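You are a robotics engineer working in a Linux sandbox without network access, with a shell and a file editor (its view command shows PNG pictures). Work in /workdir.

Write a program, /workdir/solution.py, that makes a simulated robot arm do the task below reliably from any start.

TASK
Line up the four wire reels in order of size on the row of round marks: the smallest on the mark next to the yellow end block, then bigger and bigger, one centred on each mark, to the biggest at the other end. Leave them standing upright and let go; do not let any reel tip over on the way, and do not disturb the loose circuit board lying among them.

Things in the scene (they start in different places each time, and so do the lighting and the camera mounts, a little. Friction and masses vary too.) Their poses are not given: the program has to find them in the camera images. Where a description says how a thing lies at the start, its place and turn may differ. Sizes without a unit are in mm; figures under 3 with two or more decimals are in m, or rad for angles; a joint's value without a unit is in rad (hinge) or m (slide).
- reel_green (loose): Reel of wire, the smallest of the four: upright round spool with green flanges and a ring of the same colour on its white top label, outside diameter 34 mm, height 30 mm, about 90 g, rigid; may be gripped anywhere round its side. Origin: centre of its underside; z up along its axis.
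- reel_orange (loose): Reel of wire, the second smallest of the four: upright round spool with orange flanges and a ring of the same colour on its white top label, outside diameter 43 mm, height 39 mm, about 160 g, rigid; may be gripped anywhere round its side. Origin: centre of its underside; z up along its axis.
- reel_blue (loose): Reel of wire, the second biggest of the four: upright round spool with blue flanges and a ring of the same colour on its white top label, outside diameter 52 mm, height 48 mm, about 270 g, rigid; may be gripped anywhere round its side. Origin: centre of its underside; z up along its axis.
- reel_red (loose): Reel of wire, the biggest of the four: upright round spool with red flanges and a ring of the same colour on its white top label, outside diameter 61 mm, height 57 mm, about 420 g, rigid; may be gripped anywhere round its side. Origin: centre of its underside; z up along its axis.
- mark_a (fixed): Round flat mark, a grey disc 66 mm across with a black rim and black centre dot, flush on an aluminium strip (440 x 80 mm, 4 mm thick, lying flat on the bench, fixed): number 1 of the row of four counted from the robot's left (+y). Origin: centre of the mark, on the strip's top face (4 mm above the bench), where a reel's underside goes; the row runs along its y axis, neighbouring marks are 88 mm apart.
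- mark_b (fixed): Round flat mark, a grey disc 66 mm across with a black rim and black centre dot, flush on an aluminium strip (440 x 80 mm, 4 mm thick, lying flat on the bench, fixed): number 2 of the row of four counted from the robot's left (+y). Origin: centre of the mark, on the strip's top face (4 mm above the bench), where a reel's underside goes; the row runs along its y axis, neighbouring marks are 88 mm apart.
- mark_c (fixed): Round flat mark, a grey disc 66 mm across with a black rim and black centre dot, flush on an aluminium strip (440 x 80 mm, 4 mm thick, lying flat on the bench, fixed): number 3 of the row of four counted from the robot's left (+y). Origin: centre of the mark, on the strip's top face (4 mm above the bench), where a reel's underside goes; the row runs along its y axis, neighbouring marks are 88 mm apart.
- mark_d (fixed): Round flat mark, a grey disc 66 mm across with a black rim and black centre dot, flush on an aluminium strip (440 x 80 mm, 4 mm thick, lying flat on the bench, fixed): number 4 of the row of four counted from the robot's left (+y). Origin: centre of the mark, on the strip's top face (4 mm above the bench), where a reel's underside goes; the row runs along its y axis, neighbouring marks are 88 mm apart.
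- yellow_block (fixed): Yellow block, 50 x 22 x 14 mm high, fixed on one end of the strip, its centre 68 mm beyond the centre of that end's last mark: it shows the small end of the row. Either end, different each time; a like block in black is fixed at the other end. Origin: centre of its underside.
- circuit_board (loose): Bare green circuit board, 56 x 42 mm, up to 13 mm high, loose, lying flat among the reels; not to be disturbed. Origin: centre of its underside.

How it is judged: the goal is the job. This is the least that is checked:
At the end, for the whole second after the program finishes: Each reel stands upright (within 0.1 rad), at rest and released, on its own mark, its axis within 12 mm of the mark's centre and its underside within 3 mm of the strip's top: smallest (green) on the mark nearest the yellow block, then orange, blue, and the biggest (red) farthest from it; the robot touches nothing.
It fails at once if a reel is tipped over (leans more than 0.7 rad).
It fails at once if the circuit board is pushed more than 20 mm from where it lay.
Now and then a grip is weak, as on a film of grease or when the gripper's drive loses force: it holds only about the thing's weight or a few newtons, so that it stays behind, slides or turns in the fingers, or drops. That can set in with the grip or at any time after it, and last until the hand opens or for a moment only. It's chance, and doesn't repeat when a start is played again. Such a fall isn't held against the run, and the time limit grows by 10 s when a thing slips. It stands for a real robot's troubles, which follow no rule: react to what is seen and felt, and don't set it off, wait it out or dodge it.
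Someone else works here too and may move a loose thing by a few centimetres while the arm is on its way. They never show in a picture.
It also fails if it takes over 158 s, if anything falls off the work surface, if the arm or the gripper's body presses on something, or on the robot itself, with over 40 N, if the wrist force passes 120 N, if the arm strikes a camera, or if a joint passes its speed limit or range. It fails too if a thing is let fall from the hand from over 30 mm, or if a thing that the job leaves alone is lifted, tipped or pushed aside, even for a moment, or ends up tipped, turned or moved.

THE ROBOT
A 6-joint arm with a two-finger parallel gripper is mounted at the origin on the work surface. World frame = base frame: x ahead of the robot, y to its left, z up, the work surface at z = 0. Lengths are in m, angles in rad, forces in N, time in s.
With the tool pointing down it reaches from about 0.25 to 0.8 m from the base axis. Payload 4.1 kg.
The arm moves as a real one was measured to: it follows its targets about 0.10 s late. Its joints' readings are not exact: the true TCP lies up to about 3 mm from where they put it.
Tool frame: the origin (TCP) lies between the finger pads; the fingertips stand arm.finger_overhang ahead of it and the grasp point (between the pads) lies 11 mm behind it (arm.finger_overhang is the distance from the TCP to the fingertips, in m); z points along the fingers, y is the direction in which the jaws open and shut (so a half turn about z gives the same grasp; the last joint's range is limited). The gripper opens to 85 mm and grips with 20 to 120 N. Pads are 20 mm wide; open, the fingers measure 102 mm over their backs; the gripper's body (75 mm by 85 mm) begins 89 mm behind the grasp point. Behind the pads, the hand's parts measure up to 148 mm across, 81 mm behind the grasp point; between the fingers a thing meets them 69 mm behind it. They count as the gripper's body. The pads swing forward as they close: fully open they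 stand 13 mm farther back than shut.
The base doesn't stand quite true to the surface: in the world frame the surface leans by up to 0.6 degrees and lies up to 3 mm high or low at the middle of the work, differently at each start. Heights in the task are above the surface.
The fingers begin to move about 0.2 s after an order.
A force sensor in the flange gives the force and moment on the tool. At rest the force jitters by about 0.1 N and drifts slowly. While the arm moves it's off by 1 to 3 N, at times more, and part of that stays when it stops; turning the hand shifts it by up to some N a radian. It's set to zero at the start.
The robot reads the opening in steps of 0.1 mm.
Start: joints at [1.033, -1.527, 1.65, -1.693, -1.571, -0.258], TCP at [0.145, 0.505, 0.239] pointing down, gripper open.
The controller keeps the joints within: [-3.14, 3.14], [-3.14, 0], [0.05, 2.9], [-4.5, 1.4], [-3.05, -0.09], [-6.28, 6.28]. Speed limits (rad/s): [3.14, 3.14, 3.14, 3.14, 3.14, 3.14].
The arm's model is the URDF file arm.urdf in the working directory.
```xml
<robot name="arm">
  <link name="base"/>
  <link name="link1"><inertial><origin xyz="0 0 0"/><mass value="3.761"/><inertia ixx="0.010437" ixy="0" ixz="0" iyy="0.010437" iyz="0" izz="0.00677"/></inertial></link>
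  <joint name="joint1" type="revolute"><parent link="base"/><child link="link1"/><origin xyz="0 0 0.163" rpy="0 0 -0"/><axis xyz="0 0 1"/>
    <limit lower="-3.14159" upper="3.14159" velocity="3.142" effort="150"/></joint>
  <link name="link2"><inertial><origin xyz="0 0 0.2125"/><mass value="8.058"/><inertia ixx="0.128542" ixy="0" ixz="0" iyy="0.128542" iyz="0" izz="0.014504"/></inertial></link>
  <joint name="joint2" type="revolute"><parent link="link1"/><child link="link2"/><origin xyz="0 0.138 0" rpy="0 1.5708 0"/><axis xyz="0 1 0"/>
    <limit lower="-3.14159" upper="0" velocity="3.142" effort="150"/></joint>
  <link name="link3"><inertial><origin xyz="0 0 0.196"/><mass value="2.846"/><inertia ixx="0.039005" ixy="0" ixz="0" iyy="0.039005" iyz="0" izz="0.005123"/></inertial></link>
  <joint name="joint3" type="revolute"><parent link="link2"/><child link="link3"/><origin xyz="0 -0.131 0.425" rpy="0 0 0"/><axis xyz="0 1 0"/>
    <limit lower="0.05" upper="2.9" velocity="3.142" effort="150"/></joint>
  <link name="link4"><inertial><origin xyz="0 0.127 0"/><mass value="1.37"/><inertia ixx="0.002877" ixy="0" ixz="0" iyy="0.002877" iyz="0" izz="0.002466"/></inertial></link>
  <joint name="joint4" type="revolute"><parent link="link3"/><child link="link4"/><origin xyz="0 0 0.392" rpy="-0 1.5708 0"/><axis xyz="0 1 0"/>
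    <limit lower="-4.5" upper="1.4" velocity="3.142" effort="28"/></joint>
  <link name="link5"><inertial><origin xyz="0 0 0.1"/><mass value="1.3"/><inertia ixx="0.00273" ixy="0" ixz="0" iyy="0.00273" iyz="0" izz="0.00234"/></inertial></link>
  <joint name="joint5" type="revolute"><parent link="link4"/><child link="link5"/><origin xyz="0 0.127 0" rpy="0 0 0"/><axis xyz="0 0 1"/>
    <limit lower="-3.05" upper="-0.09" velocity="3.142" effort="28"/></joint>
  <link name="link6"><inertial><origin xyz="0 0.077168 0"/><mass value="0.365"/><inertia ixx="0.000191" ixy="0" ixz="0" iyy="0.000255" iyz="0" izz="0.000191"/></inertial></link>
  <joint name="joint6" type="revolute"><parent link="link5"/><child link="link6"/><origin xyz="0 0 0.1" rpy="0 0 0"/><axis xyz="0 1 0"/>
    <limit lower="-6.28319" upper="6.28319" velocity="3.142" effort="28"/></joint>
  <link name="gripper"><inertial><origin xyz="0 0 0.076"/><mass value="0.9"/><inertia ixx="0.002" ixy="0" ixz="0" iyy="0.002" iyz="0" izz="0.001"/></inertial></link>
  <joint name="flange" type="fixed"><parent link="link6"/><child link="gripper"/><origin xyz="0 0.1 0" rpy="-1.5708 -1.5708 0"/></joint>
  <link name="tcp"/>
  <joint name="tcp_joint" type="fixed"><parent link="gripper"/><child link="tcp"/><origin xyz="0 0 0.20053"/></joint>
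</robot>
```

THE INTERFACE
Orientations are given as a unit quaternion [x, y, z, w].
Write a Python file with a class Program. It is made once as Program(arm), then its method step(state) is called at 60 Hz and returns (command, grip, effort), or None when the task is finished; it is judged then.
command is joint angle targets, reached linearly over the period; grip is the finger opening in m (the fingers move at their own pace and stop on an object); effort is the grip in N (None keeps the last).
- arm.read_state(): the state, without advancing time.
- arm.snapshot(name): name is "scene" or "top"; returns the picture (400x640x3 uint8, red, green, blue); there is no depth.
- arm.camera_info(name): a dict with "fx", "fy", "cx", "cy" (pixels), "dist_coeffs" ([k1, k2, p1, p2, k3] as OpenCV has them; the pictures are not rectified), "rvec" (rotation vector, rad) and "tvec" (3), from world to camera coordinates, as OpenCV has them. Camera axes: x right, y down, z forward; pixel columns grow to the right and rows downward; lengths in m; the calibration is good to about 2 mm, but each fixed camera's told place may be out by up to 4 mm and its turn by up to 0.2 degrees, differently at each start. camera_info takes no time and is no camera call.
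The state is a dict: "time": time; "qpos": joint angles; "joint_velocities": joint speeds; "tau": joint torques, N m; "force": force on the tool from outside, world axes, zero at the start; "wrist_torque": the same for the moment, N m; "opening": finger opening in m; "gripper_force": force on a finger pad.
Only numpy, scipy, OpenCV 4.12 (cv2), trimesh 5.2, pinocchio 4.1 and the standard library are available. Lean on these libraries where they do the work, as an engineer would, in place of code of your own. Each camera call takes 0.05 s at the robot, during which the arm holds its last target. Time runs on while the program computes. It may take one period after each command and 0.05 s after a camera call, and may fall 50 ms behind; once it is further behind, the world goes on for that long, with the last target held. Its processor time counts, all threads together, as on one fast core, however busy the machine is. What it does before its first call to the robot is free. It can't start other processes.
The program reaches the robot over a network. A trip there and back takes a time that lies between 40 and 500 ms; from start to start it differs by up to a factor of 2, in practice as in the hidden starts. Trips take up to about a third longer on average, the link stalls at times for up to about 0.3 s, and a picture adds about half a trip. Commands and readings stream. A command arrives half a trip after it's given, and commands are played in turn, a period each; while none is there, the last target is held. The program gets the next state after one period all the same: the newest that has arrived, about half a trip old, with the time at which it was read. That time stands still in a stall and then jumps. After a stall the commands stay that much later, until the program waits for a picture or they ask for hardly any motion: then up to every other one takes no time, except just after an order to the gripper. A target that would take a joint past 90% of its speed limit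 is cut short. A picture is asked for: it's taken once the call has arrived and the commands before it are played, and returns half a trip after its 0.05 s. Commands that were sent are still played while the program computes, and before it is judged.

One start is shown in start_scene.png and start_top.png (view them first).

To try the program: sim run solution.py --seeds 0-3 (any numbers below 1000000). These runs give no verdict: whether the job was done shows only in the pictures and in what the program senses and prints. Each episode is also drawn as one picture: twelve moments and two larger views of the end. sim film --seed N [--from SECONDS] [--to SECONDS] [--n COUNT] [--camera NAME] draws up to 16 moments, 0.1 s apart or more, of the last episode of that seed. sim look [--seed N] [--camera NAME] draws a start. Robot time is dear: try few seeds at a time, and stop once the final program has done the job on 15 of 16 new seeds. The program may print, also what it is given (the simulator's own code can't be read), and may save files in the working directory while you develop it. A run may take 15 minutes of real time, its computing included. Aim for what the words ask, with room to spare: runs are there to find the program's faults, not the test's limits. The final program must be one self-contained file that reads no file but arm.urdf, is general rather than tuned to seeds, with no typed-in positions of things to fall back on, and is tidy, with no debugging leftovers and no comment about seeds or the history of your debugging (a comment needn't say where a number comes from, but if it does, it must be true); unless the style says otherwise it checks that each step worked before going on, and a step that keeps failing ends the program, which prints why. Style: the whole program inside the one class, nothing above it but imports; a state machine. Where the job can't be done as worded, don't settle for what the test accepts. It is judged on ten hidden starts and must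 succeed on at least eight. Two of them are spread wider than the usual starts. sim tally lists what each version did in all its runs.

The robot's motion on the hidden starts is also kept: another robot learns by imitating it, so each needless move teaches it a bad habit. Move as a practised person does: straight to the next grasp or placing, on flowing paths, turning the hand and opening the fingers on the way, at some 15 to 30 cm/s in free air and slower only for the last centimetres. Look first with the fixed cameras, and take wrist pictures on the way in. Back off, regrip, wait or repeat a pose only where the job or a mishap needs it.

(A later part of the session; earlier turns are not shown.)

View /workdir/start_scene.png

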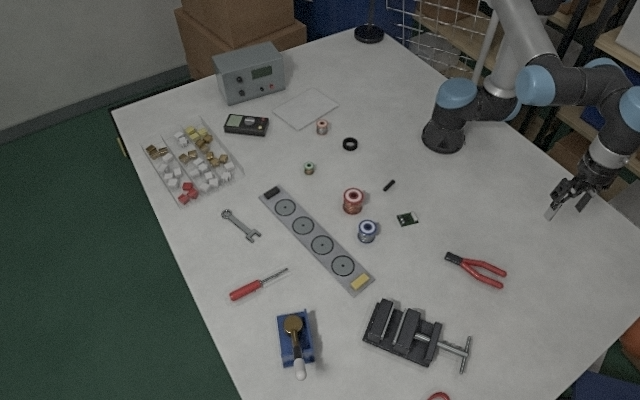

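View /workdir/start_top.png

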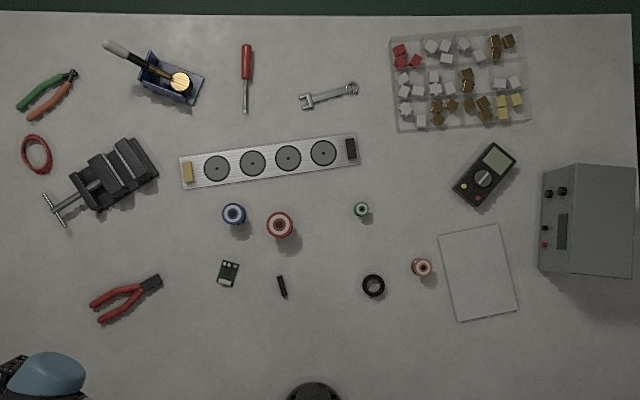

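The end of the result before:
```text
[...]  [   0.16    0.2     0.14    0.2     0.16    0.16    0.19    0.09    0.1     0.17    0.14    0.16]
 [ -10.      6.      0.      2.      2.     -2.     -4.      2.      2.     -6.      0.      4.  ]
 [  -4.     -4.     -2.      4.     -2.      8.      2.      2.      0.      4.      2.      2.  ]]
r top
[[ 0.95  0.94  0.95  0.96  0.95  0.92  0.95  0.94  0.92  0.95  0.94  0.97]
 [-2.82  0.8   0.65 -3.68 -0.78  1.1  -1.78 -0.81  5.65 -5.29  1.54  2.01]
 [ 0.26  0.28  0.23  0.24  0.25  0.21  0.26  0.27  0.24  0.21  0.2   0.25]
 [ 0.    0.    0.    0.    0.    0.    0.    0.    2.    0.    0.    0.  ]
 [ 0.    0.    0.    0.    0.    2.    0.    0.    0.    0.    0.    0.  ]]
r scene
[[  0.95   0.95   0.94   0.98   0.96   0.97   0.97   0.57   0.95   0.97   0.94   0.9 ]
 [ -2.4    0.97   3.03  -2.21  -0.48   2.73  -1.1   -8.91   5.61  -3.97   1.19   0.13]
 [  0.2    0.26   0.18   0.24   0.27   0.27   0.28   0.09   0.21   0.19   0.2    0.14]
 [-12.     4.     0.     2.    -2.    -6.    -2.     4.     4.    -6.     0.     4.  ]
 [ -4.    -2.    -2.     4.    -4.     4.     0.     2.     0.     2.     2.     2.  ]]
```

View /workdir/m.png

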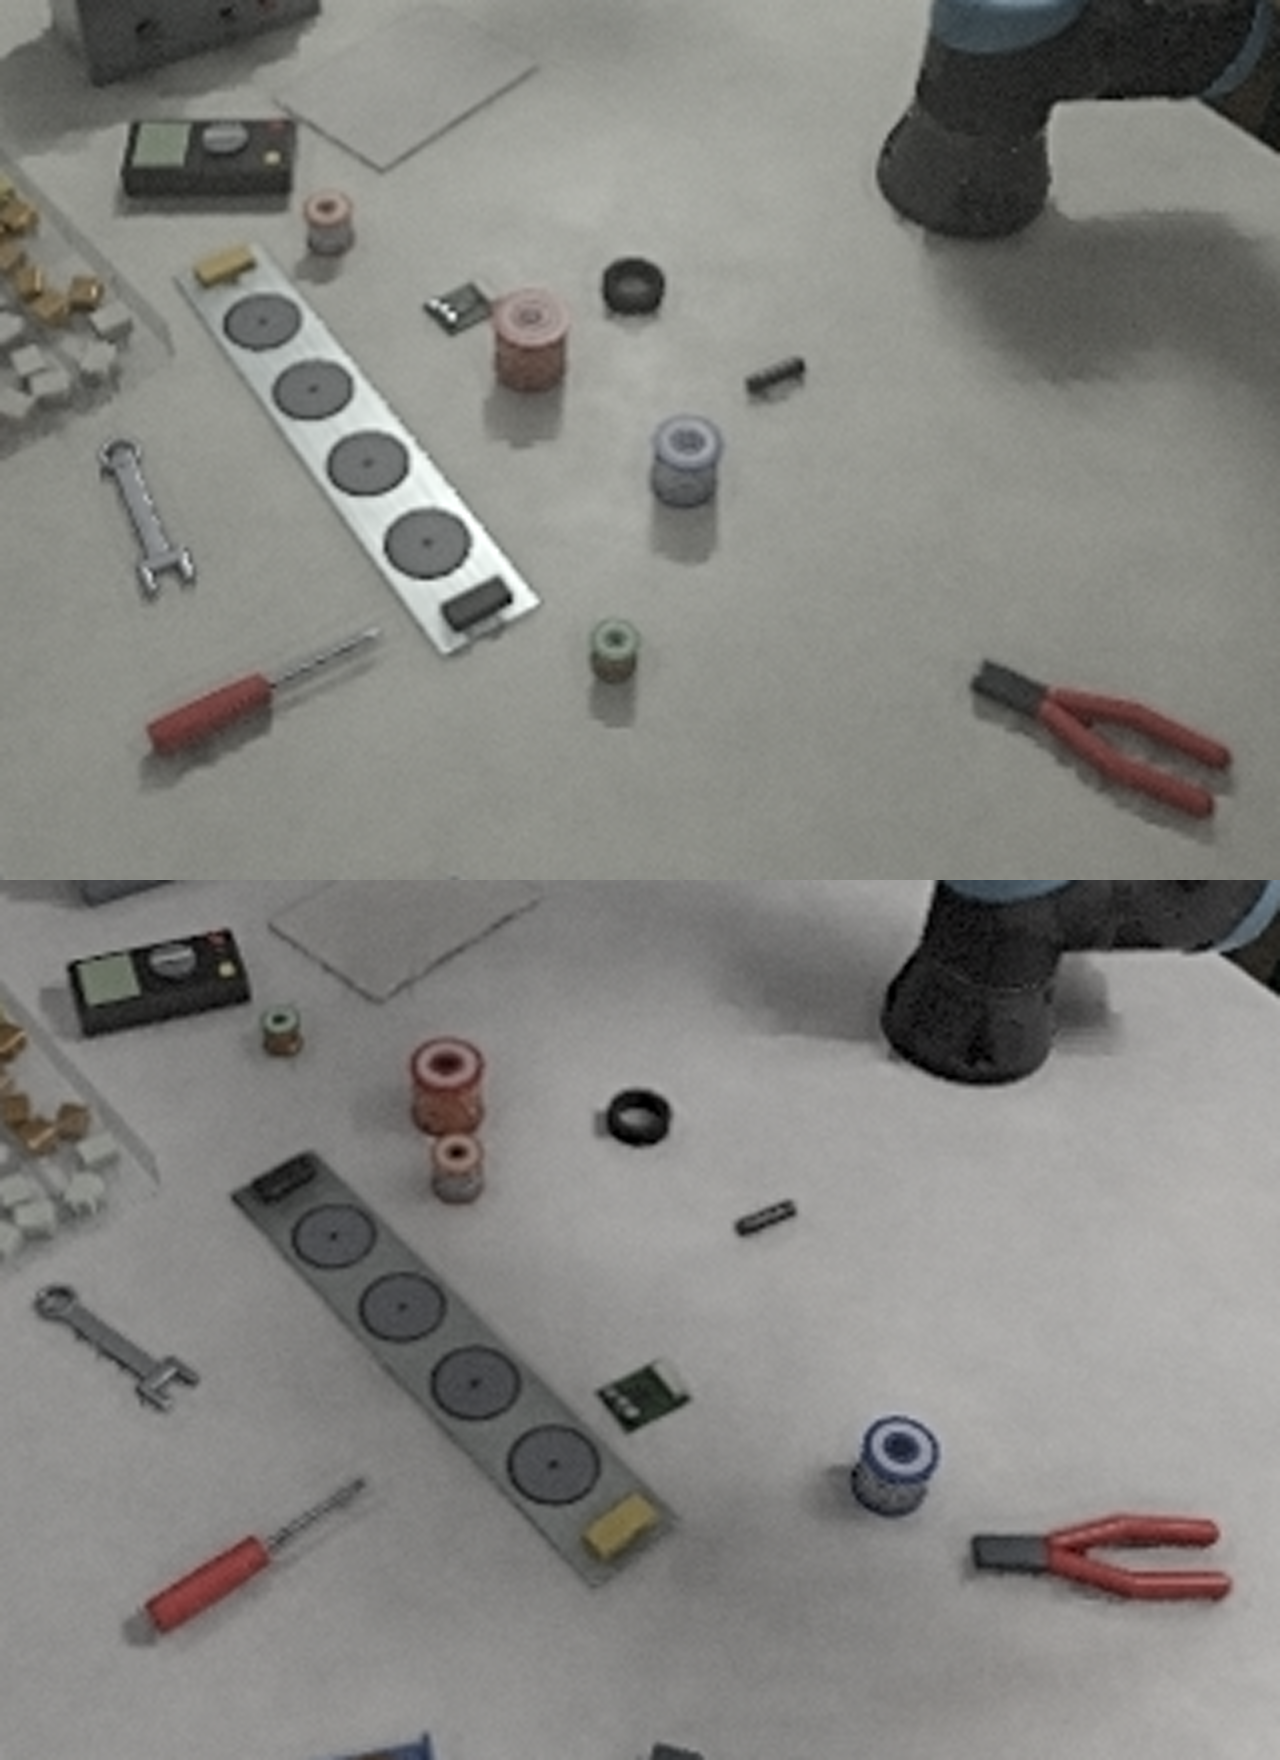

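```bash
cd /workdir; cat > solution.py <<'E'
import itertools
from collections import deque

import cv2
import numpy as np
import pinocchio as pin
from scipy.interpolate import BSpline
from scipy.ndimage import map_coordinates, uniform_filter1d
from scipy.optimize import least_squares


class Program:
    """Lines up four wire reels by size on a row of marks.

    State machine (each state is a method that runs once a period and returns the next state):

        survey -> choose -> approach -> look -> descend -> close -> carry -> release -> choose ...
        choose -> withdraw -> inspect -> finished       once every reel has been set down

    A failed grip, a dropped reel or a reel found off its mark leads back to choose.
    A hand pose is (x, y, z, yaw): the TCP pointing down, yaw being the direction the jaws open in.
    """

    # The things. Reels are listed smallest first.
    NAMES = ("green", "orange", "blue", "red")
    RADIUS = np.array([0.017, 0.0215, 0.026, 0.0305])
    HEIGHT = np.array([0.030, 0.039, 0.048, 0.057])
    HUE = ((100, 155), (7, 35), (-155, -110), (-20, 9))     # degrees
    FLANGE_SHADE = (0.45, 0.6, 0.3, 0.4)                    # brightness, the label being 1
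    MARK_RADIUS = 0.033
    MARK_PITCH = 0.088
    BLOCK_OFFSET = 0.068
    STRIP_TOP = 0.004
    STRIP_HALF = (0.220, 0.040)
    BOARD_RADIUS = 0.033
    CLUTTER_HEIGHT = 0.035                                  # assumed for anything but a reel

    # Vision.
    CELL = 0.002                                            # cell of a rectified picture
    AREA = np.array([[0.2, -0.5], [0.8, 0.5]])              # the part of the bench within reach
    BLUR = {"top": 0.0014, "scene": 0.0024}
    MIN_MATCH = 0.75
    ON_MARK = 0.007                                         # a reel farther off is placed again

    # Gripper.
    MAX_OPENING = 0.085
    PAD_SWING = 0.013
    EFFORT = 30.0
    TIP_HEIGHT = np.array([0.009, 0.011, 0.014, 0.020])     # fingertips above a held reel's base
    PICK_GAP = 0.028                                        # opening beyond the reel's diameter
    RELEASE_GAP = 0.016

    # Motion.
    DT = 1 / 60
    SPEED = 0.28
    ACCELERATION = 1.0
    YAW_ARM = 0.18                                          # metres of path a radian counts for
    CORNER = 0.015
    LOOK_HEIGHT = 0.078                                     # fingertips above the bench
    CREEP_SPEED = 0.008
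    CREEP_FROM, CREEP_TO = 0.002, -0.005                    # about the expected touchdown
    TOUCH_FORCE = 5.0
    BUMP_FORCE = 15.0
    MAX_TRIES = 5

    def __init__(self, arm):
        self.arm = arm
        self.model = pin.buildModelFromUrdf("arm.urdf")
        self.data = self.model.createData()
        self.tcp = self.model.getFrameId("tcp")
        self.templates = {(camera, k): self.reel_templates(camera, k)
                          for camera in self.BLUR for k in range(4)}
        self.cameras = {name: self.load_camera(name) for name in self.BLUR}

        self.plane = np.zeros(3)        # bench height at the middle of AREA, and its slopes
        self.marks = None               # mark centres, from the small end
        self.reels = None               # reel axes, as last seen or left
        self.board = None
        self.clutter = None             # map of the distance to anything else on the bench
        self.bias = np.zeros(2)         # where the cameras see the hand, less where it was sent
        self.unchecked = {}             # reels set down and not seen since, with the yaw used
        self.tries = [0] * 4
        self.missed_looks = 0
        self.k = None                   # the reel being moved
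        self.job = None

        self.now = None
        self.q = None
        self.pose = None
        self.velocity = np.zeros(4)     # per period
        self.grip = self.MAX_OPENING
        self.path = deque()
        self.forces = deque(maxlen=24)
        self.waited = 0.0               # time in this state since its path ran out
        self.state = self.survey

    def step(self, state):
        self.now = state
        self.forces.append(state["force"][2])
        if self.q is None:
            self.q = np.array(state["qpos"])
            self.pose = self.measured_pose()
        following = self.state()
        if following is None:
            return None
        if following != self.state or self.path:
            self.waited = 0.0
        else:
            self.waited += self.DT
        self.state = following
        pose = self.path.popleft() if self.path else self.pose
        self.velocity, self.pose = pose - self.pose, pose
        self.q = self.solve_joints(pose)
        return self.q.copy(), self.grip, self.EFFORT

    # ------------------------------------------------------------------ states

    def survey(self):
        """Find everything with both cameras before moving."""
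        for camera in self.cameras:
            self.take_picture(camera)
        marks = self.find_marks("top")
        reels = [self.find_reel("top", k) for k in range(4)]
        if marks is None or any(reel is None for reel in reels):
            self.missed_looks += 1
            if self.missed_looks < self.MAX_TRIES:
                return self.survey
            return self.give_up("the marks and the four reels cannot all be found")
        self.missed_looks = 0
        self.marks, self.reels = marks, np.array(reels)
        self.reconcile_cameras()
        self.map_clutter()
        self.track_board("top")
        return self.choose

    def choose(self):
        """Set off for the next reel, or draw back if none is left."""
        todo = [k for k in range(4) if self.miss(k) > self.ON_MARK]
        if not todo:
            self.move_empty(self.final_viewpoint())
            return self.withdraw
        self.k, self.job = self.best_next(todo)
        if self.tries[self.k] >= self.MAX_TRIES:
            return self.give_up(f"the {self.NAMES[self.k]} reel could not be put on its mark")
        self.move_empty(self.viewpoint())
        return self.approach

    def approach(self):
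        """Travel to just above the reel, opening the fingers once clear of the others."""
        if self.tip_height() > self.HEIGHT.max() or not self.path:
            self.grip = self.pick_opening(self.k)
        return self.approach if self.path else self.look

    def look(self):
        """Look again just before reaching down: things may have been moved."""
        k = self.k
        if not self.update_scene([k]):
            return self.look_from_aside(f"the {self.NAMES[k]} reel is not to be seen upright")
        self.missed_looks = 0
        if self.miss(k) <= self.ON_MARK:
            return self.choose
        self.job = self.plan_job(k, self.reels)
        if self.job["blocked"]:
            self.tries[k] += 1
            return self.choose
        goal = self.grasp_pose(k, self.reels[k], self.job["pick_yaw"])
        near = np.linalg.norm(self.reels - self.reels[k], axis=1) < 0.16
        clear = self.hand_z(goal[:2], self.HEIGHT[near].max() + 0.010, self.MAX_OPENING)
        level = self.hand_z(goal[:2], self.LOOK_HEIGHT, self.MAX_OPENING)
        self.follow(self.route(self.pose, goal, level, level, clear), landing=0.06)
        self.tries[k] += 1
        return self.descend

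    def descend(self):
        """Lower the open fingers round the reel."""
        if self.force_rise() > self.BUMP_FORCE:
            print(f"bumped into something reaching for the {self.NAMES[self.k]} reel")
            self.path.clear()
            self.pose[2] = self.measured_pose()[2]
            return self.choose
        if len(self.path) * self.DT > 0.12:
            return self.descend
        self.grip = 0.0
        return self.close

    def close(self):
        """Wait until the fingers have stopped on the reel, then set off for its mark."""
        k = self.k
        excess = self.now["opening"] - 2 * self.RADIUS[k]
        if abs(excess) < 0.0025 and self.now["gripper_force"] > 0.5 * self.EFFORT:
            self.start_carry()
            return self.carry
        if excess > -0.008 and self.waited < 1.6:
            return self.close
        print(f"no good grip on the {self.NAMES[k]} reel")
        self.grip = self.pick_opening(k)
        return self.release

    def carry(self):
        """Carry the reel over and lower it until it touches the strip."""
        k = self.k
        hand = self.measured_pose()
        if self.now["opening"] < 2 * self.RADIUS[k] - 0.004:
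            print(f"the {self.NAMES[k]} reel slipped out of the fingers")
            self.reels[k] = hand[:2] + self.bias
            self.unchecked[k] = None
            self.brake()
            return self.recover
        over_mark = np.linalg.norm(hand[:2] + self.bias - self.marks[k]) < 0.003
        touched = over_mark and self.force_rise() > self.TOUCH_FORCE
        if not touched and self.waited < 0.3:
            return self.carry
        self.path.clear()
        if touched:
            self.follow(np.array([self.pose, [*self.pose[:2], hand[2], self.pose[3]]]))
        self.reels[k] = self.marks[k]
        self.unchecked[k] = self.pose[3] if touched else None
        self.grip = 2 * self.RADIUS[k] + self.RELEASE_GAP
        return self.release

    def release(self):
        """Wait until the fingers are off the reel."""
        if self.now["opening"] > 2 * self.RADIUS[self.k] + 0.005 and not self.path:
            return self.choose
        if self.waited > 3.0:
            return self.give_up("the fingers do not open")
        return self.release

    def recover(self):
        """Come to rest after losing the reel."""
        return self.recover if self.path else self.choose

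    def withdraw(self):
        """Draw back far enough for the camera to see the row."""
        return self.withdraw if self.path else self.inspect

    def inspect(self):
        """Check that every reel stands on its mark."""
        if not self.update_scene(range(4)):
            return self.look_from_aside("not every reel is to be seen upright")
        self.missed_looks = 0
        if any(self.miss(k) > self.ON_MARK for k in range(4)):
            return self.choose
        print("done; seen off centre by",
              ", ".join(f"{self.NAMES[k]} {1000 * self.miss(k):.1f} mm" for k in range(4)))
        return None

    def step_aside(self):
        """Move the arm out of the cameras' way, then look over the whole bench."""
        if self.path:
            return self.step_aside
        if not self.update_scene(range(4), reach=None) and self.missed_looks > 1:
            return self.give_up("a reel is not to be seen upright anywhere on the bench")
        return self.choose

    def look_from_aside(self, why):
        self.missed_looks += 1
        if self.missed_looks > 2:
            return self.give_up(why)
        print(why + "; moving aside for a clear view")
        bearing = np.arctan2(self.pose[1], self.pose[0]) - 0.6
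        self.move_empty(np.array([0.32 * np.cos(bearing), 0.32 * np.sin(bearing), 0.2, self.pose[3]]))
        return self.step_aside

    @staticmethod
    def give_up(why):
        print("stopped:", why)
        return None

    # ------------------------------------------------------------------ geometry and sensing

    def bench_z(self, xy):
        return self.plane[0] + (np.asarray(xy) - self.AREA.mean(0)) @ self.plane[1:]

    def row_axes(self):
        """Unit vectors along and across the row of marks."""
        along = self.marks[3] - self.marks[0]
        along /= np.linalg.norm(along)
        return np.array([along, [-along[1], along[0]]])

    def support(self, xy):
        """Height above the bench of what a reel at xy stands on."""
        if self.marks is None:
            return 0.0
        local = np.abs(self.row_axes() @ (xy - self.marks.mean(0)))
        return self.STRIP_TOP if np.all(local < self.STRIP_HALF) else 0.0

    def miss(self, k):
        return np.linalg.norm(self.reels[k] - self.marks[k])

    def pick_opening(self, k):
        return min(2 * self.RADIUS[k] + self.PICK_GAP, self.MAX_OPENING)

    def hand_z(self, xy, tip_height, opening):
        """TCP height that puts the fingertips tip_height above the bench."""
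        swing = self.PAD_SWING * (opening / self.MAX_OPENING) ** 2
        return self.bench_z(xy) + tip_height + self.arm.finger_overhang - swing

    def tip_height(self):
        return self.pose[2] - self.hand_z(self.pose[:2], 0.0, self.grip)

    def grasp_pose(self, k, xy, yaw):
        z = self.hand_z(xy, self.support(xy) + self.TIP_HEIGHT[k], 2 * self.RADIUS[k])
        return np.array([*(xy - self.bias), z, yaw])

    def measured_pose(self):
        pin.framesForwardKinematics(self.model, self.data, np.asarray(self.now["qpos"]))
        frame = self.data.oMf[self.tcp]
        return np.array([*frame.translation, np.arctan2(frame.rotation[1, 1], frame.rotation[0, 1])])

    def solve_joints(self, pose):
        c, s = np.cos(pose[3]), np.sin(pose[3])
        goal = pin.SE3(np.array([[-s, c, 0], [c, s, 0], [0, 0, -1.0]]), pose[:3].copy())
        q = self.q
        for _ in range(3):
            pin.framesForwardKinematics(self.model, self.data, q)
            error = pin.log6(self.data.oMf[self.tcp].actInv(goal)).vector
            q = q + np.linalg.solve(pin.computeFrameJacobian(self.model, self.data, q, self.tcp), error)
        return q

    def force_rise(self):
        """Upward force on the tool over its recent level, which takes out the sensor's drift."""
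        forces = list(self.forces)
        return min(forces[-2:]) - np.median(forces[:12])

    # ------------------------------------------------------------------ planning

    def clearances(self, k, reels, xy, yaw, opening):
        """Room round the fingers and reel k at the given poses: to each other reel, and to clutter."""
        jaw = np.stack([np.cos(yaw), np.sin(yaw)], axis=-1)
        side = jaw * (opening / 2 + 0.005)
        discs = np.stack([xy + side, xy - side, xy + 0 * side])
        others = np.delete(np.arange(4), k)
        radii = np.array([0.020, 0.020, self.RADIUS[k]])[:, None]
        to_reels = np.linalg.norm(discs[:, :, None] - reels[others], axis=-1) - self.RADIUS[others]
        cells = (discs - self.AREA[0]) / self.CELL
        to_clutter = map_coordinates(self.clutter, [cells[..., 1], cells[..., 0]], order=1, mode="nearest")
        if self.board is not None:
            to_board = np.linalg.norm(discs - self.board, axis=-1) - self.BOARD_RADIUS
            to_clutter = np.minimum(to_clutter, to_board)
        return (to_reels - radii[..., None]).min(0), (to_clutter - radii).min(0), others

    def crowding(self, k, reels, xy, yaws, opening):
        to_reels, to_clutter, _ = self.clearances(k, reels, xy, yaws, opening)
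        return (np.maximum(0.022 - to_reels, 0) ** 2).sum(1) * 2000 + np.maximum(0.015 - to_clutter, 0) ** 2 * 1000

    def plan_job(self, k, reels):
        """How to move reel k to its mark: yaws with room for the fingers, and a low, clear path."""
        start, goal, width = reels[k], self.marks[k], 2 * self.RADIUS[k]
        yaws = np.radians(np.arange(-126, 115, 5.0))
        sight = self.cameras["scene"]["centre"][:2] - start
        pick = (self.crowding(k, reels, start, yaws, self.pick_opening(k))
                + 0.04 * np.abs(yaws - self.pose[3])
                + 0.06 * np.cos(yaws - np.arctan2(sight[1], sight[0])) ** 4)
        place = self.crowding(k, reels, goal, yaws, width + self.RELEASE_GAP)
        costs = pick[:, None] + place + 0.05 * np.abs(yaws[:, None] - yaws)
        i, j = np.unravel_index(costs.argmin(), costs.shape)

        # At this lift a reel that slips ends up just clear of the fingers instead of being dragged.
        low = self.HEIGHT[k] - self.TIP_HEIGHT[k] + 0.009
        options = []
        for bow in (0.0, 0.03, -0.03, 0.06, -0.06):
            line = self.traverse(np.array([*start, 0, yaws[i]]), np.array([*goal, 0, yaws[j]]), bow, 24)
            to_reels, to_clutter, others = self.clearances(k, reels, line[:, :2], line[:, 3], width)
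            crossed = list(self.HEIGHT[others][to_reels.min(0) < 0.012] + self.STRIP_TOP)
            if to_clutter[2:-2].min() < 0.004:
                crossed.append(self.CLUTTER_HEIGHT - 0.010)
            lift = max([low] + [top + 0.025 for top in crossed])
            length = np.linalg.norm(np.diff(line[:, :2], axis=0), axis=1).sum()
            options.append((length + 0.5 * abs(bow) + 3 * (lift - low) + 0.06 * len(crossed), bow, lift))
        cost, bow, lift = min(options)
        gaps = np.linalg.norm(reels[others] - goal, axis=1) - self.RADIUS[others] - self.RADIUS[k]
        blocked = gaps.min() < 0.006
        return {"pick_yaw": yaws[i], "place_yaw": yaws[j], "bow": bow, "lift": lift,
                "blocked": blocked, "cost": costs[i, j] + cost + 100 * blocked}

    def best_next(self, todo):
        """The first reel, and its job, of the order with the shortest and clearest moves."""
        jobs = {}

        def total(order):
            reels, hand, cost = self.reels.copy(), self.pose[:2], 0.0
            for n, k in enumerate(order):
                key = (k, frozenset(order[:n]))
                if key not in jobs:
                    jobs[key] = self.plan_job(k, reels)
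                cost += np.linalg.norm(reels[k] - hand) + jobs[key]["cost"]
                hand = reels[k] = self.marks[k]
            return cost

        k = min(itertools.permutations(todo), key=total)[0]
        return k, jobs[k, frozenset()]

    def hides(self, k, places, tip_height, yaw, opening):
        """For each place of the hand: would it hide reel k's label from the scene camera?"""
        sight = self.cameras["scene"]["centre"] - [*self.reels[k], self.HEIGHT[k]]
        heights = np.arange(0.0, 0.3, 0.01)
        ray = self.reels[k] + np.outer(heights + tip_height - self.HEIGHT[k], sight[:2] / sight[2])
        offset = ray - places[:, None]
        along = np.abs(offset @ [np.cos(yaw), np.sin(yaw)])
        across = np.abs(offset @ [-np.sin(yaw), np.cos(yaw)])
        inner = np.where(heights < 0.06, opening / 2, 0.0)
        outer = np.interp(heights, [0, 0.03, 0.07, 0.11, 0.13], [opening / 2 + 0.01] * 2 + [0.074, 0.074, 0.05])
        depth = np.interp(heights, [0, 0.03, 0.05, 0.09, 0.10], [0.011, 0.011, 0.02, 0.02, 0.045])
        gap = np.hypot(np.maximum(np.maximum(along - outer, inner - along), 0), np.maximum(across - depth, 0))
        return gap.min(1) < self.RADIUS[k] + 0.003

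    @staticmethod
    def places_round(xy, distances):
        angles = np.radians(np.arange(0, 360, 15))
        return np.vstack([xy + d * np.c_[np.cos(angles), np.sin(angles)] for d in distances])

    def viewpoint(self):
        """The pose on the way in that is nearest to being over the reel while leaving it in view."""
        k, yaw = self.k, self.job["pick_yaw"]
        places = self.places_round(self.reels[k], np.arange(0, 0.1, 0.01))
        cost = (np.linalg.norm(places - self.pose[:2], axis=1)
                + 1.5 * np.linalg.norm(places - self.reels[k], axis=1)
                + self.hides(k, places, self.LOOK_HEIGHT, yaw, self.pick_opening(k)))
        xy = places[cost.argmin()]
        return np.array([*(xy - self.bias), self.hand_z(xy, self.LOOK_HEIGHT, self.pick_opening(k)), yaw])

    def final_viewpoint(self):
        """The nearest pose that leaves the whole row in view."""
        height = 0.12
        places = self.places_round(self.pose[:2], np.arange(0.02, 0.2, 0.02))
        places = places[np.linalg.norm(places, axis=1) < np.linalg.norm(self.pose[:2])]
        cost = np.linalg.norm(places - self.pose[:2], axis=1)
        cost += sum(self.hides(k, places, height, self.pose[3], self.MAX_OPENING) for k in range(4))
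        xy = places[cost.argmin()]
        return np.array([*xy, self.hand_z(xy, height, self.grip), self.pose[3]])

    # ------------------------------------------------------------------ motion

    def move_empty(self, goal):
        """Rise clear of the reels and travel to goal."""
        level = self.hand_z(self.pose[:2], self.LOOK_HEIGHT + 0.010, self.grip)
        self.follow(self.route(self.pose, goal, max(level, goal[2]), level - 0.022, goal[2], settle=False))

    def start_carry(self):
        k, job = self.k, self.job
        goal = self.grasp_pose(k, self.marks[k], job["place_yaw"])
        level = max(self.hand_z(xy, job["lift"] + self.TIP_HEIGHT[k], 2 * self.RADIUS[k])
                    for xy in (self.reels[k], self.marks[k]))
        goal[2] += self.CREEP_TO
        points = self.route(self.pose, goal, level, level - self.CORNER, level - self.CORNER, job["bow"])
        self.follow(points, landing=self.CREEP_SPEED, stretch=self.CREEP_FROM - self.CREEP_TO)

    @staticmethod
    def traverse(start, goal, bow, count):
        """Poses from start to goal, bowed sideways by bow at the middle."""
        t = np.linspace(0, 1, count)[:, None]
        line = start + t * (goal - start)
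        line[:, 3:] = start[3] + (3 * t ** 2 - 2 * t ** 3) * (goal[3] - start[3])
        dx, dy = (goal - start)[:2]
        line[:, :2] += 4 * t * (1 - t) * bow * np.array([-dy, dx]) / max(np.hypot(dx, dy), 0.1)
        return line

    def route(self, start, goal, level, leave, arrive, bow=0.0, settle=True):
        """Poses going straight up to z = leave, across at z = level, and straight down from z = arrive.

        The corners are rounded. Without settle, the path slopes to the goal instead of ending downward.
        """
        def at(pose, z):
            return np.array([pose[0], pose[1], z, pose[3]])

        first = at(start, max(level, start[2]))
        last = at(goal, level if settle else goal[2])
        count = max(2, round(np.linalg.norm((goal - start)[:2]) / 0.06) + 1)
        control = np.array([at(start, max(leave, start[2])), *self.traverse(first, last, bow, count),
                            at(goal, max(arrive, goal[2]))])
        knots = np.r_[0, 0, np.linspace(0, 1, len(control) - 1), 1, 1]
        return np.vstack([start, BSpline(knots, control, 2)(np.linspace(0, 1, 200)), goal])

    def follow(self, points, landing=None, stretch=0.008):
        """Time a path from rest to rest and queue it; its last stretch goes at the landing speed."""
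        points = points * [1, 1, 1, self.YAW_ARM]
        arc = np.r_[0, np.cumsum(np.linalg.norm(np.diff(points, axis=0), axis=1))]
        if arc[-1] < 1e-4:
            return
        s, ds = np.linspace(0, arc[-1], max(5, int(arc[-1] / 0.001)), retstep=True)
        points = np.column_stack([np.interp(s, arc, column) for column in points.T])
        bend = np.linalg.norm(np.gradient(np.gradient(points, ds, axis=0), ds, axis=0), axis=1)
        limit = np.minimum(self.SPEED ** 2, self.ACCELERATION / (uniform_filter1d(bend, 9) + 1e-6))
        if landing:
            limit[s >= arc[-1] - stretch] = landing ** 2
        limit[[0, -1]] = 0
        ramp = 2 * self.ACCELERATION * s
        speed = np.sqrt(np.minimum(np.minimum.accumulate(limit - ramp) + ramp,
                                   np.minimum.accumulate((limit + ramp)[::-1])[::-1] - ramp).clip(0))
        times = np.r_[0, np.cumsum(2 * ds / (speed[1:] + speed[:-1]))]
        ticks = np.arange(-2 * self.DT, times[-1] + 4 * self.DT, self.DT)
        poses = np.column_stack([np.interp(ticks, times, column) for column in points.T])
        self.path = deque(uniform_filter1d(poses, 7, axis=0, mode="nearest") / [1, 1, 1, self.YAW_ARM])

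    def brake(self):
        """Stop short, going no lower."""
        velocity = self.velocity * [1, 1, self.velocity[2] > 0, 1]
        self.path = deque(self.pose + np.cumsum(np.outer(np.linspace(1, 0, 10), velocity), axis=0))

    # ------------------------------------------------------------------ vision

    def load_camera(self, name):
        info = self.arm.camera_info(name)
        matrix = np.array([[info["fx"], 0, info["cx"]], [0, info["fy"], info["cy"]], [0, 0, 1]])
        rotation = cv2.Rodrigues(np.asarray(info["rvec"], float))[0]
        maps = cv2.initUndistortRectifyMap(matrix, np.asarray(info["dist_coeffs"]), None, matrix,
                                           (640, 400), cv2.CV_32FC1)
        return {"matrix": matrix, "rotation": rotation, "centre": -rotation.T @ info["tvec"], "maps": maps}

    def take_picture(self, name):
        """Keep an undistorted picture, scaled so that the bench is about 1 in every colour."""
        camera = self.cameras[name]
        camera["picture"] = cv2.remap(self.arm.snapshot(name), *camera["maps"], cv2.INTER_CUBIC).astype(np.float32)
        bench, _ = self.rectify(name, 0.0, self.AREA, cell=0.02)
        camera["picture"] /= np.median(bench, axis=(0, 1))

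    def rectify(self, name, height, box, cell=CELL):
        """The picture seen square on at a height above the bench; columns are x, rows y."""
        camera = self.cameras[name]
        origin = np.array([*box[0], self.bench_z(box[0]) + height])
        axes = np.array([[cell, 0], [0, cell], cell * self.plane[1:]])
        warp = camera["matrix"] @ camera["rotation"] @ np.c_[axes, origin - camera["centre"]]
        size = tuple(int(n) for n in np.round((box[1] - box[0]) / cell))
        return cv2.warpPerspective(camera["picture"], warp, size, borderMode=cv2.BORDER_REPLICATE,
                                   flags=cv2.INTER_CUBIC | cv2.WARP_INVERSE_MAP), box[0]

    @staticmethod
    def colour(image):
        """Hue in degrees and saturation."""
        red, green, blue = np.moveaxis(image, -1, 0)
        a, b = red - (green + blue) / 2, 0.866 * (green - blue)
        return np.degrees(np.arctan2(b, a)), 3 * np.hypot(a, b) / (red + green + blue + 0.05)

    def ring_template(self, name, rings, outside, extent):
        """Concentric (radius, shade) rings, outermost first, as the camera blurs them; and their mask."""
        half, fine = int(extent / self.CELL) + 1, 4
        axis = np.arange(-(half + 3) * fine, (half + 3) * fine + 1) * self.CELL / fine
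        radius = np.hypot(axis, axis[:, None])
        pattern = np.full(radius.shape, outside, np.float32)
        for edge, shade in rings:
            pattern[radius < edge] = shade
        pattern = cv2.GaussianBlur(pattern, (0, 0), self.BLUR[name] / self.CELL * fine)
        keep = (slice(3 * fine, -3 * fine, fine),) * 2
        return pattern[keep].copy(), (radius[keep] < extent).astype(np.float32)

    def reel_templates(self, name, k):
        """A reel's top in plain light and in glare."""
        r = self.RADIUS[k]
        return [self.ring_template(name, [(r, flange), (0.78 * r, 1), (0.46 * r, flange), (0.26 * r, hole)],
                                   outside, 0.95 * r)
                for flange, hole, outside in ((self.FLANGE_SHADE[k], 0.2, 0.8), (0.88, 0.8, 0.7))]

    @staticmethod
    def correlate(image, template):
        """Normalised correlation of the template centred on each cell."""
        pattern, mask = template
        pattern = (pattern - pattern[mask > 0].mean()) * mask
        grey = image.mean(2)
        spread = cv2.filter2D(grey ** 2, -1, mask) - cv2.filter2D(grey, -1, mask) ** 2 / mask.sum()
        spread = np.maximum(spread, mask.sum() * 0.02 ** 2)
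        return cv2.filter2D(grey, -1, pattern / np.linalg.norm(pattern)) / np.sqrt(spread)

    def peak(self, score, allowed, corner):
        """The best allowed score, and its place to a fraction of a cell."""
        inner = np.where(allowed, score, -1)[1:-1, 1:-1]
        row, col = np.add(np.unravel_index(inner.argmax(), inner.shape), 1)
        shift = [np.clip((a - c) / min(2 * (a - 2 * b + c), -1e-6), -1, 1)
                 for a, b, c in (score[row, col - 1:col + 2], score[row - 1:row + 2, col])]
        return inner.max(), corner + (np.array([col, row]) + shift) * self.CELL

    def grid(self, image, corner):
        rows, cols = np.indices(image.shape[:2])
        return corner + np.stack([cols, rows], axis=-1) * self.CELL

    def find_reel(self, name, k, reach=None):
        """Where reel k stands, within reach of its last known place or else anywhere; None if unseen."""
        box = self.AREA if reach is None else self.reels[k] + np.array([[-1], [1]]) * (reach + self.RADIUS[k])
        image, corner = self.rectify(name, self.HEIGHT[k], box)
        plain, glare = self.templates[name, k]
        score = np.maximum(self.correlate(image, plain), self.correlate(image, glare) - 0.03)
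        hue, saturation = self.colour(cv2.filter2D(image, -1, plain[1] / plain[1].sum()))
        low, high = self.HUE[k]
        best, xy = self.peak(score, (hue > low) & (hue < high) & (saturation > 0.03), corner)
        if best < self.MIN_MATCH:
            return None
        sight = self.cameras[name]["centre"] - [*xy, self.HEIGHT[k]]
        return xy + self.support(xy) * sight[:2] / sight[2]

    def mark_scores(self, name, box):
        image, corner = self.rectify(name, self.STRIP_TOP, box)
        rings = [(self.MARK_RADIUS, 0.2), (self.MARK_RADIUS - 0.003, 1), (0.004, 0.2)]
        scores = [self.correlate(image, self.ring_template(name, rings, strip, self.MARK_RADIUS + 0.003))
                  for strip in (1.0, 1.6)]
        return np.maximum(*scores), corner

    def row(self, x, y, angle):
        return [x, y] + np.outer((np.arange(4) - 1.5) * self.MARK_PITCH, [np.cos(angle), np.sin(angle)])

    def find_marks(self, name):
        """The four marks, from the yellow end; None if no such row is seen."""
        score, corner = self.mark_scores(name, self.AREA)
        cells, free, found = self.grid(score, corner), np.ones(score.shape, bool), []
        for _ in range(6):
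            found.append(self.peak(score, free, corner)[1])
            free &= np.hypot(*np.moveaxis(cells - found[-1], -1, 0)) > self.MARK_RADIUS
        for four in itertools.combinations(found, 4):
            marks = np.array(sorted(four, key=lambda xy: xy[1]))
            dx, dy = marks[3] - marks[0]
            if np.abs(self.row(*marks.mean(0), np.arctan2(dy, dx)) - marks).max() < 0.004:
                break
        else:
            return None
        along = np.array([dx, dy]) / np.hypot(dx, dy)
        yellow = []
        for block in (marks[0] - self.BLOCK_OFFSET * along, marks[3] + self.BLOCK_OFFSET * along):
            patch, _ = self.rectify(name, 0.018, block + np.array([[-0.006], [0.006]]))
            red, green, blue = patch.mean(axis=(0, 1))
            yellow.append((red + green) / 2 - blue)
        if abs(yellow[0] - yellow[1]) < 0.08:
            return None
        return marks if yellow[0] > yellow[1] else marks[::-1].copy()

    def reconcile_cameras(self):
        """Adjust the camera poses and the bench plane, within their tolerances, until both views agree."""
        heights = np.r_[[self.STRIP_TOP] * 4, self.HEIGHT + [self.support(xy) for xy in self.reels]]
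        seen = {"top": [*self.marks, *self.reels], "scene": []}
        for mark in self.marks:
            score, corner = self.mark_scores("scene", mark + np.array([[-0.06], [0.06]]))
            best, xy = self.peak(score, np.linalg.norm(self.grid(score, corner) - mark, axis=-1) < 0.025, corner)
            seen["scene"].append(xy if best > 0.4 else None)
        seen["scene"] += [self.find_reel("scene", k, 0.025) for k in range(4)]

        def pixels(camera, change, points):
            rotation = cv2.Rodrigues(change[3:])[0] @ camera["rotation"]
            image = (points - camera["centre"] - change[:3]) @ (camera["matrix"] @ rotation).T
            return image[:, :2] / image[:, 2:]

        views = []
        for name, camera in self.cameras.items():
            index = [i for i in range(8) if seen[name][i] is not None]
            points = np.array([[*seen[name][i], heights[i]] for i in index]).reshape(-1, 3)
            views.append((camera, index, pixels(camera, np.zeros(6), points)))
        spread = np.array(([0.0022] * 3 + [0.0016] * 3) * 2 + [0.0017, 0.0045, 0.0045])

        def residuals(x):
            xy = np.vstack([self.row(*x[15:18]), x[18:].reshape(4, 2)])
            points = np.c_[xy, x[12] + (xy - self.AREA.mean(0)) @ x[13:15] + heights]
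            errors = [(pixels(camera, x[6 * n:6 * n + 6], points[index]) - observed).ravel() / 0.2
                      for n, (camera, index, observed) in enumerate(views)]
            return np.concatenate([*errors, x[:15] / spread])

        dx, dy = self.marks[3] - self.marks[0]
        guess = np.r_[np.zeros(15), self.marks.mean(0), np.arctan2(dy, dx), self.reels.ravel()]
        x = least_squares(residuals, guess, loss="huber", f_scale=2.5, x_scale=0.002, max_nfev=25).x
        for camera, change in zip(self.cameras.values(), x[:12].reshape(2, 6)):
            camera["centre"] = camera["centre"] + change[:3]
            camera["rotation"] = cv2.Rodrigues(change[3:])[0] @ camera["rotation"]
        self.plane, self.marks, self.reels = x[12:15], self.row(*x[15:18]), x[18:].reshape(4, 2)

    def map_clutter(self):
        """Map the distance to whatever is dark or coloured, other than the reels and the marks."""
        image, corner = self.rectify("top", 0.005, self.AREA)
        image = cv2.GaussianBlur(image, (0, 0), 1)
        things = (image.mean(2) < 0.45) | (self.colour(image)[1] > 0.25)
        cells = self.grid(image, corner)
        local = np.abs((cells - self.marks.mean(0)) @ self.row_axes().T)
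        things &= (local[..., 0] > 2 * self.MARK_PITCH + 0.008) | (local[..., 1] > self.STRIP_HALF[1] + 0.006)
        things = things.astype(np.uint8)
        centre = self.cameras["top"]["centre"]
        for xy, radius, height in zip(self.reels, self.RADIUS, self.HEIGHT):
            for seen_at in (xy, xy + (xy - centre[:2]) * height / (centre[2] - height)):
                cell = tuple(int(n) for n in np.round((seen_at - corner) / self.CELL))
                cv2.circle(things, cell, int((radius + 0.008) / self.CELL), 0, -1)
        things = cv2.morphologyEx(things, cv2.MORPH_OPEN, np.ones((3, 3), np.uint8))
        self.clutter = cv2.distanceTransform(1 - things, cv2.DIST_L2, 5) * self.CELL

    def track_board(self, name):
        """Find the circuit board as a dark green patch; if it is hidden, its last place stands."""
        box = self.AREA if self.board is None else self.board + np.array([[-0.1], [0.1]])
        image, corner = self.rectify(name, 0.003, box)
        image = cv2.GaussianBlur(image, (0, 0), 1)
        hue, saturation = self.colour(image)
        green = (hue > 95) & (hue < 175) & (saturation > 0.12) & (image.mean(2) < 0.6)
        green &= np.linalg.norm(self.grid(image, corner) - self.reels[0], axis=-1) > self.RADIUS[0] + 0.01
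        best, xy = self.peak(cv2.GaussianBlur(green.astype(np.float32), (0, 0), 0.015 / self.CELL), True, corner)
        if best > 0.35:
            self.board = xy

    def update_scene(self, needed, reach=0.12):
        """Take a fresh picture, and one from above if need be; tell whether the needed reels were seen."""
        unseen = set(range(4))
        for name in ("scene", "top"):
            self.take_picture(name)
            for k in sorted(unseen):
                xy = self.find_reel(name, k, reach)
                if xy is not None:
                    unseen.remove(k)
                    self.note_reel(k, xy)
            self.track_board(name)
            if unseen.isdisjoint(needed):
                return True
        return False

    def note_reel(self, k, xy):
        """Record a sighting. A reel just set down shows where the hand really was along its jaws."""
        shift = xy - self.reels[k]
        yaw = self.unchecked.pop(k, None)
        if yaw is not None and np.linalg.norm(shift) < 0.012:
            jaw = np.array([np.cos(yaw), np.sin(yaw)])
            self.bias = self.bias + 0.6 * (shift @ jaw) * jaw
        if np.linalg.norm(shift) > 0.012:
            print(f"the {self.NAMES[k]} reel is {1000 * np.linalg.norm(shift):.0f} mm from where it was expected")
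        self.reels[k] = xy
E
cat > off.py <<'E'
import pickle,glob,cv2,numpy as np,time,sys
import solution
from solution import Program
np.set_printoptions(precision=2,suppress=True,linewidth=200)
cv2.setNumThreads(1)
ls=solution.least_squares
def LS(*a,**k):
    r=ls(*a,**k);print(' BA n',len(r.fun)-15,'rms px',round(r.fun[:-15].std()*.2,2),'max',round(abs(r.fun[:-15]).max()*.2,2),'nfev',r.nfev,'prior',abs(r.fun[-15:]).max().round(1));return r
solution.least_squares=LS
class A:
    finger_overhang=.008
    def __init__(s,d):s.d=d
    def snapshot(s,n):return s.d[n]
    def camera_info(s,n):return s.d[n+'_info']
ims=[]
for i,f in enumerate(sorted(glob.glob('data/cap*'))):
    d=pickle.load(open(f,'rb'));p=Program(A(d));t=time.time();p.step(d['st']);t1=time.time();p.step(d['st']);t2=time.time()
    r0=p.reels.copy();b0=p.board;ok=p.update_scene(range(4));t3=time.time()
    print(i,'t',np.array([t1-t,t2-t1,t3-t2]),'plane',p.plane*1000,ok,np.linalg.norm(p.reels-r0,axis=1)*1000,'board',b0,(p.board-b0)*1000,p.k,{k:round(float(v),3) for k,v in p.job.items()})
    im,c=p.rectify('top',0,p.AREA);im=(im*130).clip(0,255).astype('u1').copy();im[p.clutter==0]=(255,0,255)
    px=lambda xy:tuple(int(v) for v in (xy-c)/p.CELL)
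    for k in range(4):cv2.line(im,px(p.reels[k]),px(p.marks[k]),(255,255,0))
    cv2.circle(im,px(p.board),16,(0,255,255));ims.append(im)
cv2.imwrite('m.png',np.vstack([np.hstack(ims[j:j+6]) for j in (0,6)])[...,::-1])
E
OMP_NUM_THREADS=1 python3 off.py
```

View /workdir/m.png

```text
 BA n 32 rms px 0.04 max 0.13 nfev 17 prior 1.3
0 t [0.51 0.03 0.05] plane [ 1.53 -0.2   5.25] True [0.54 0.12 0.39 0.19] board [0.47 0.23] [0. 0.] 0 {'pick_yaw': -0.803, 'place_yaw': -0.803, 'bow': 0.0, 'lift': 0.05, 'blocked': 0.0, 'cost': 0.376}
 BA n 32 rms px 0.04 max 0.11 nfev 12 prior 0.7
1 t [0.5  0.03 0.06] plane [-0.81 -1.11  1.82] True [0.21 0.09 0.22 0.18] board [0.47 0.16] [-3.83  3.63] 2 {'pick_yaw': -0.367, 'place_yaw': -0.367, 'bow': 0.0, 'lift': 0.05, 'blocked': 0.0, 'cost': 0.467}
 BA n 32 rms px 0.06 max 0.13 nfev 5 prior 1.0
2 t [0.48 0.02 0.05] plane [ 0.57 -2.05 -1.47] True [0.45 0.4  0.43 0.31] board [0.44 0.24] [0. 0.] 2 {'pick_yaw': -0.105, 'place_yaw': -0.105, 'bow': 0.0, 'lift': 0.068, 'blocked': 0.0, 'cost': 0.394}
 BA n 32 rms px 0.05 max 0.12 nfev 11 prior 1.3
3 t [0.5  0.02 0.05] plane [-0.43  5.9  -0.36] True [0.08 0.5  0.17 0.14] board [ 0.42 -0.13] [1.94 3.77] 2 {'pick_yaw': -0.367, 'place_yaw': -0.367, 'bow': 0.06, 'lift': 0.043, 'blocked': 0.0, 'cost': 0.464}
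 BA n 32 rms px 0.05 max 0.1 nfev 10 prior 1.3
4 t [0.5  0.03 0.05] plane [-0.17 -1.96  5.99] True [0.12 0.24 0.27 0.3 ] board [0.47 0.  ] [0. 0.] 3 {'pick_yaw': -0.279, 'place_yaw': -0.279, 'bow': -0.03, 'lift': 0.059, 'blocked': 0.0, 'cost': 0.381}
 BA n 32 rms px 0.04 max 0.16 nfev 13 prior 1.4
5 t [0.49 0.03 0.05] plane [-0.29  2.09  6.22] True [0.57 0.08 0.64 0.1 ] board [ 0.44 -0.23] [1.42 4.65] 3 {'pick_yaw': -0.454, 'place_yaw': -0.454, 'bow': 0.06, 'lift': 0.046, 'blocked': 0.0, 'cost': 0.58}
 BA n 32 rms px 0.03 max 0.08 nfev 13 prior 0.4
6 t [0.53 0.03 0.05] plane [0.17 2.02 1.32] True [0.43 0.09 0.16 0.05] board [ 0.48 -0.11] [0. 0.] 3 {'pick_yaw': -0.279, 'place_yaw': -0.279, 'bow': 0.06, 'lift': 0.05, 'blocked': 0.0, 'cost': 0.573}
 BA n 30 rms px 0.04 max 0.1 nfev 9 prior 0.4
Traceback (most recent call last):
  File "/workdir/off.py", line 19, in <module>
    print(i,'t',np.array([t1-t,t2-t1,t3-t2]),'plane',p.plane*1000,ok,np.linalg.norm(p.reels-r0,axis=1)*1000,'board',b0,(p.board-b0)*1000,p.k,{k:round(float(v),3) for k,v in p.job.items()})
                                                                                                                        ~~~~~~~^~~
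TypeError: unsupported operand type(s) for -: 'NoneType' and 'NoneType'
```

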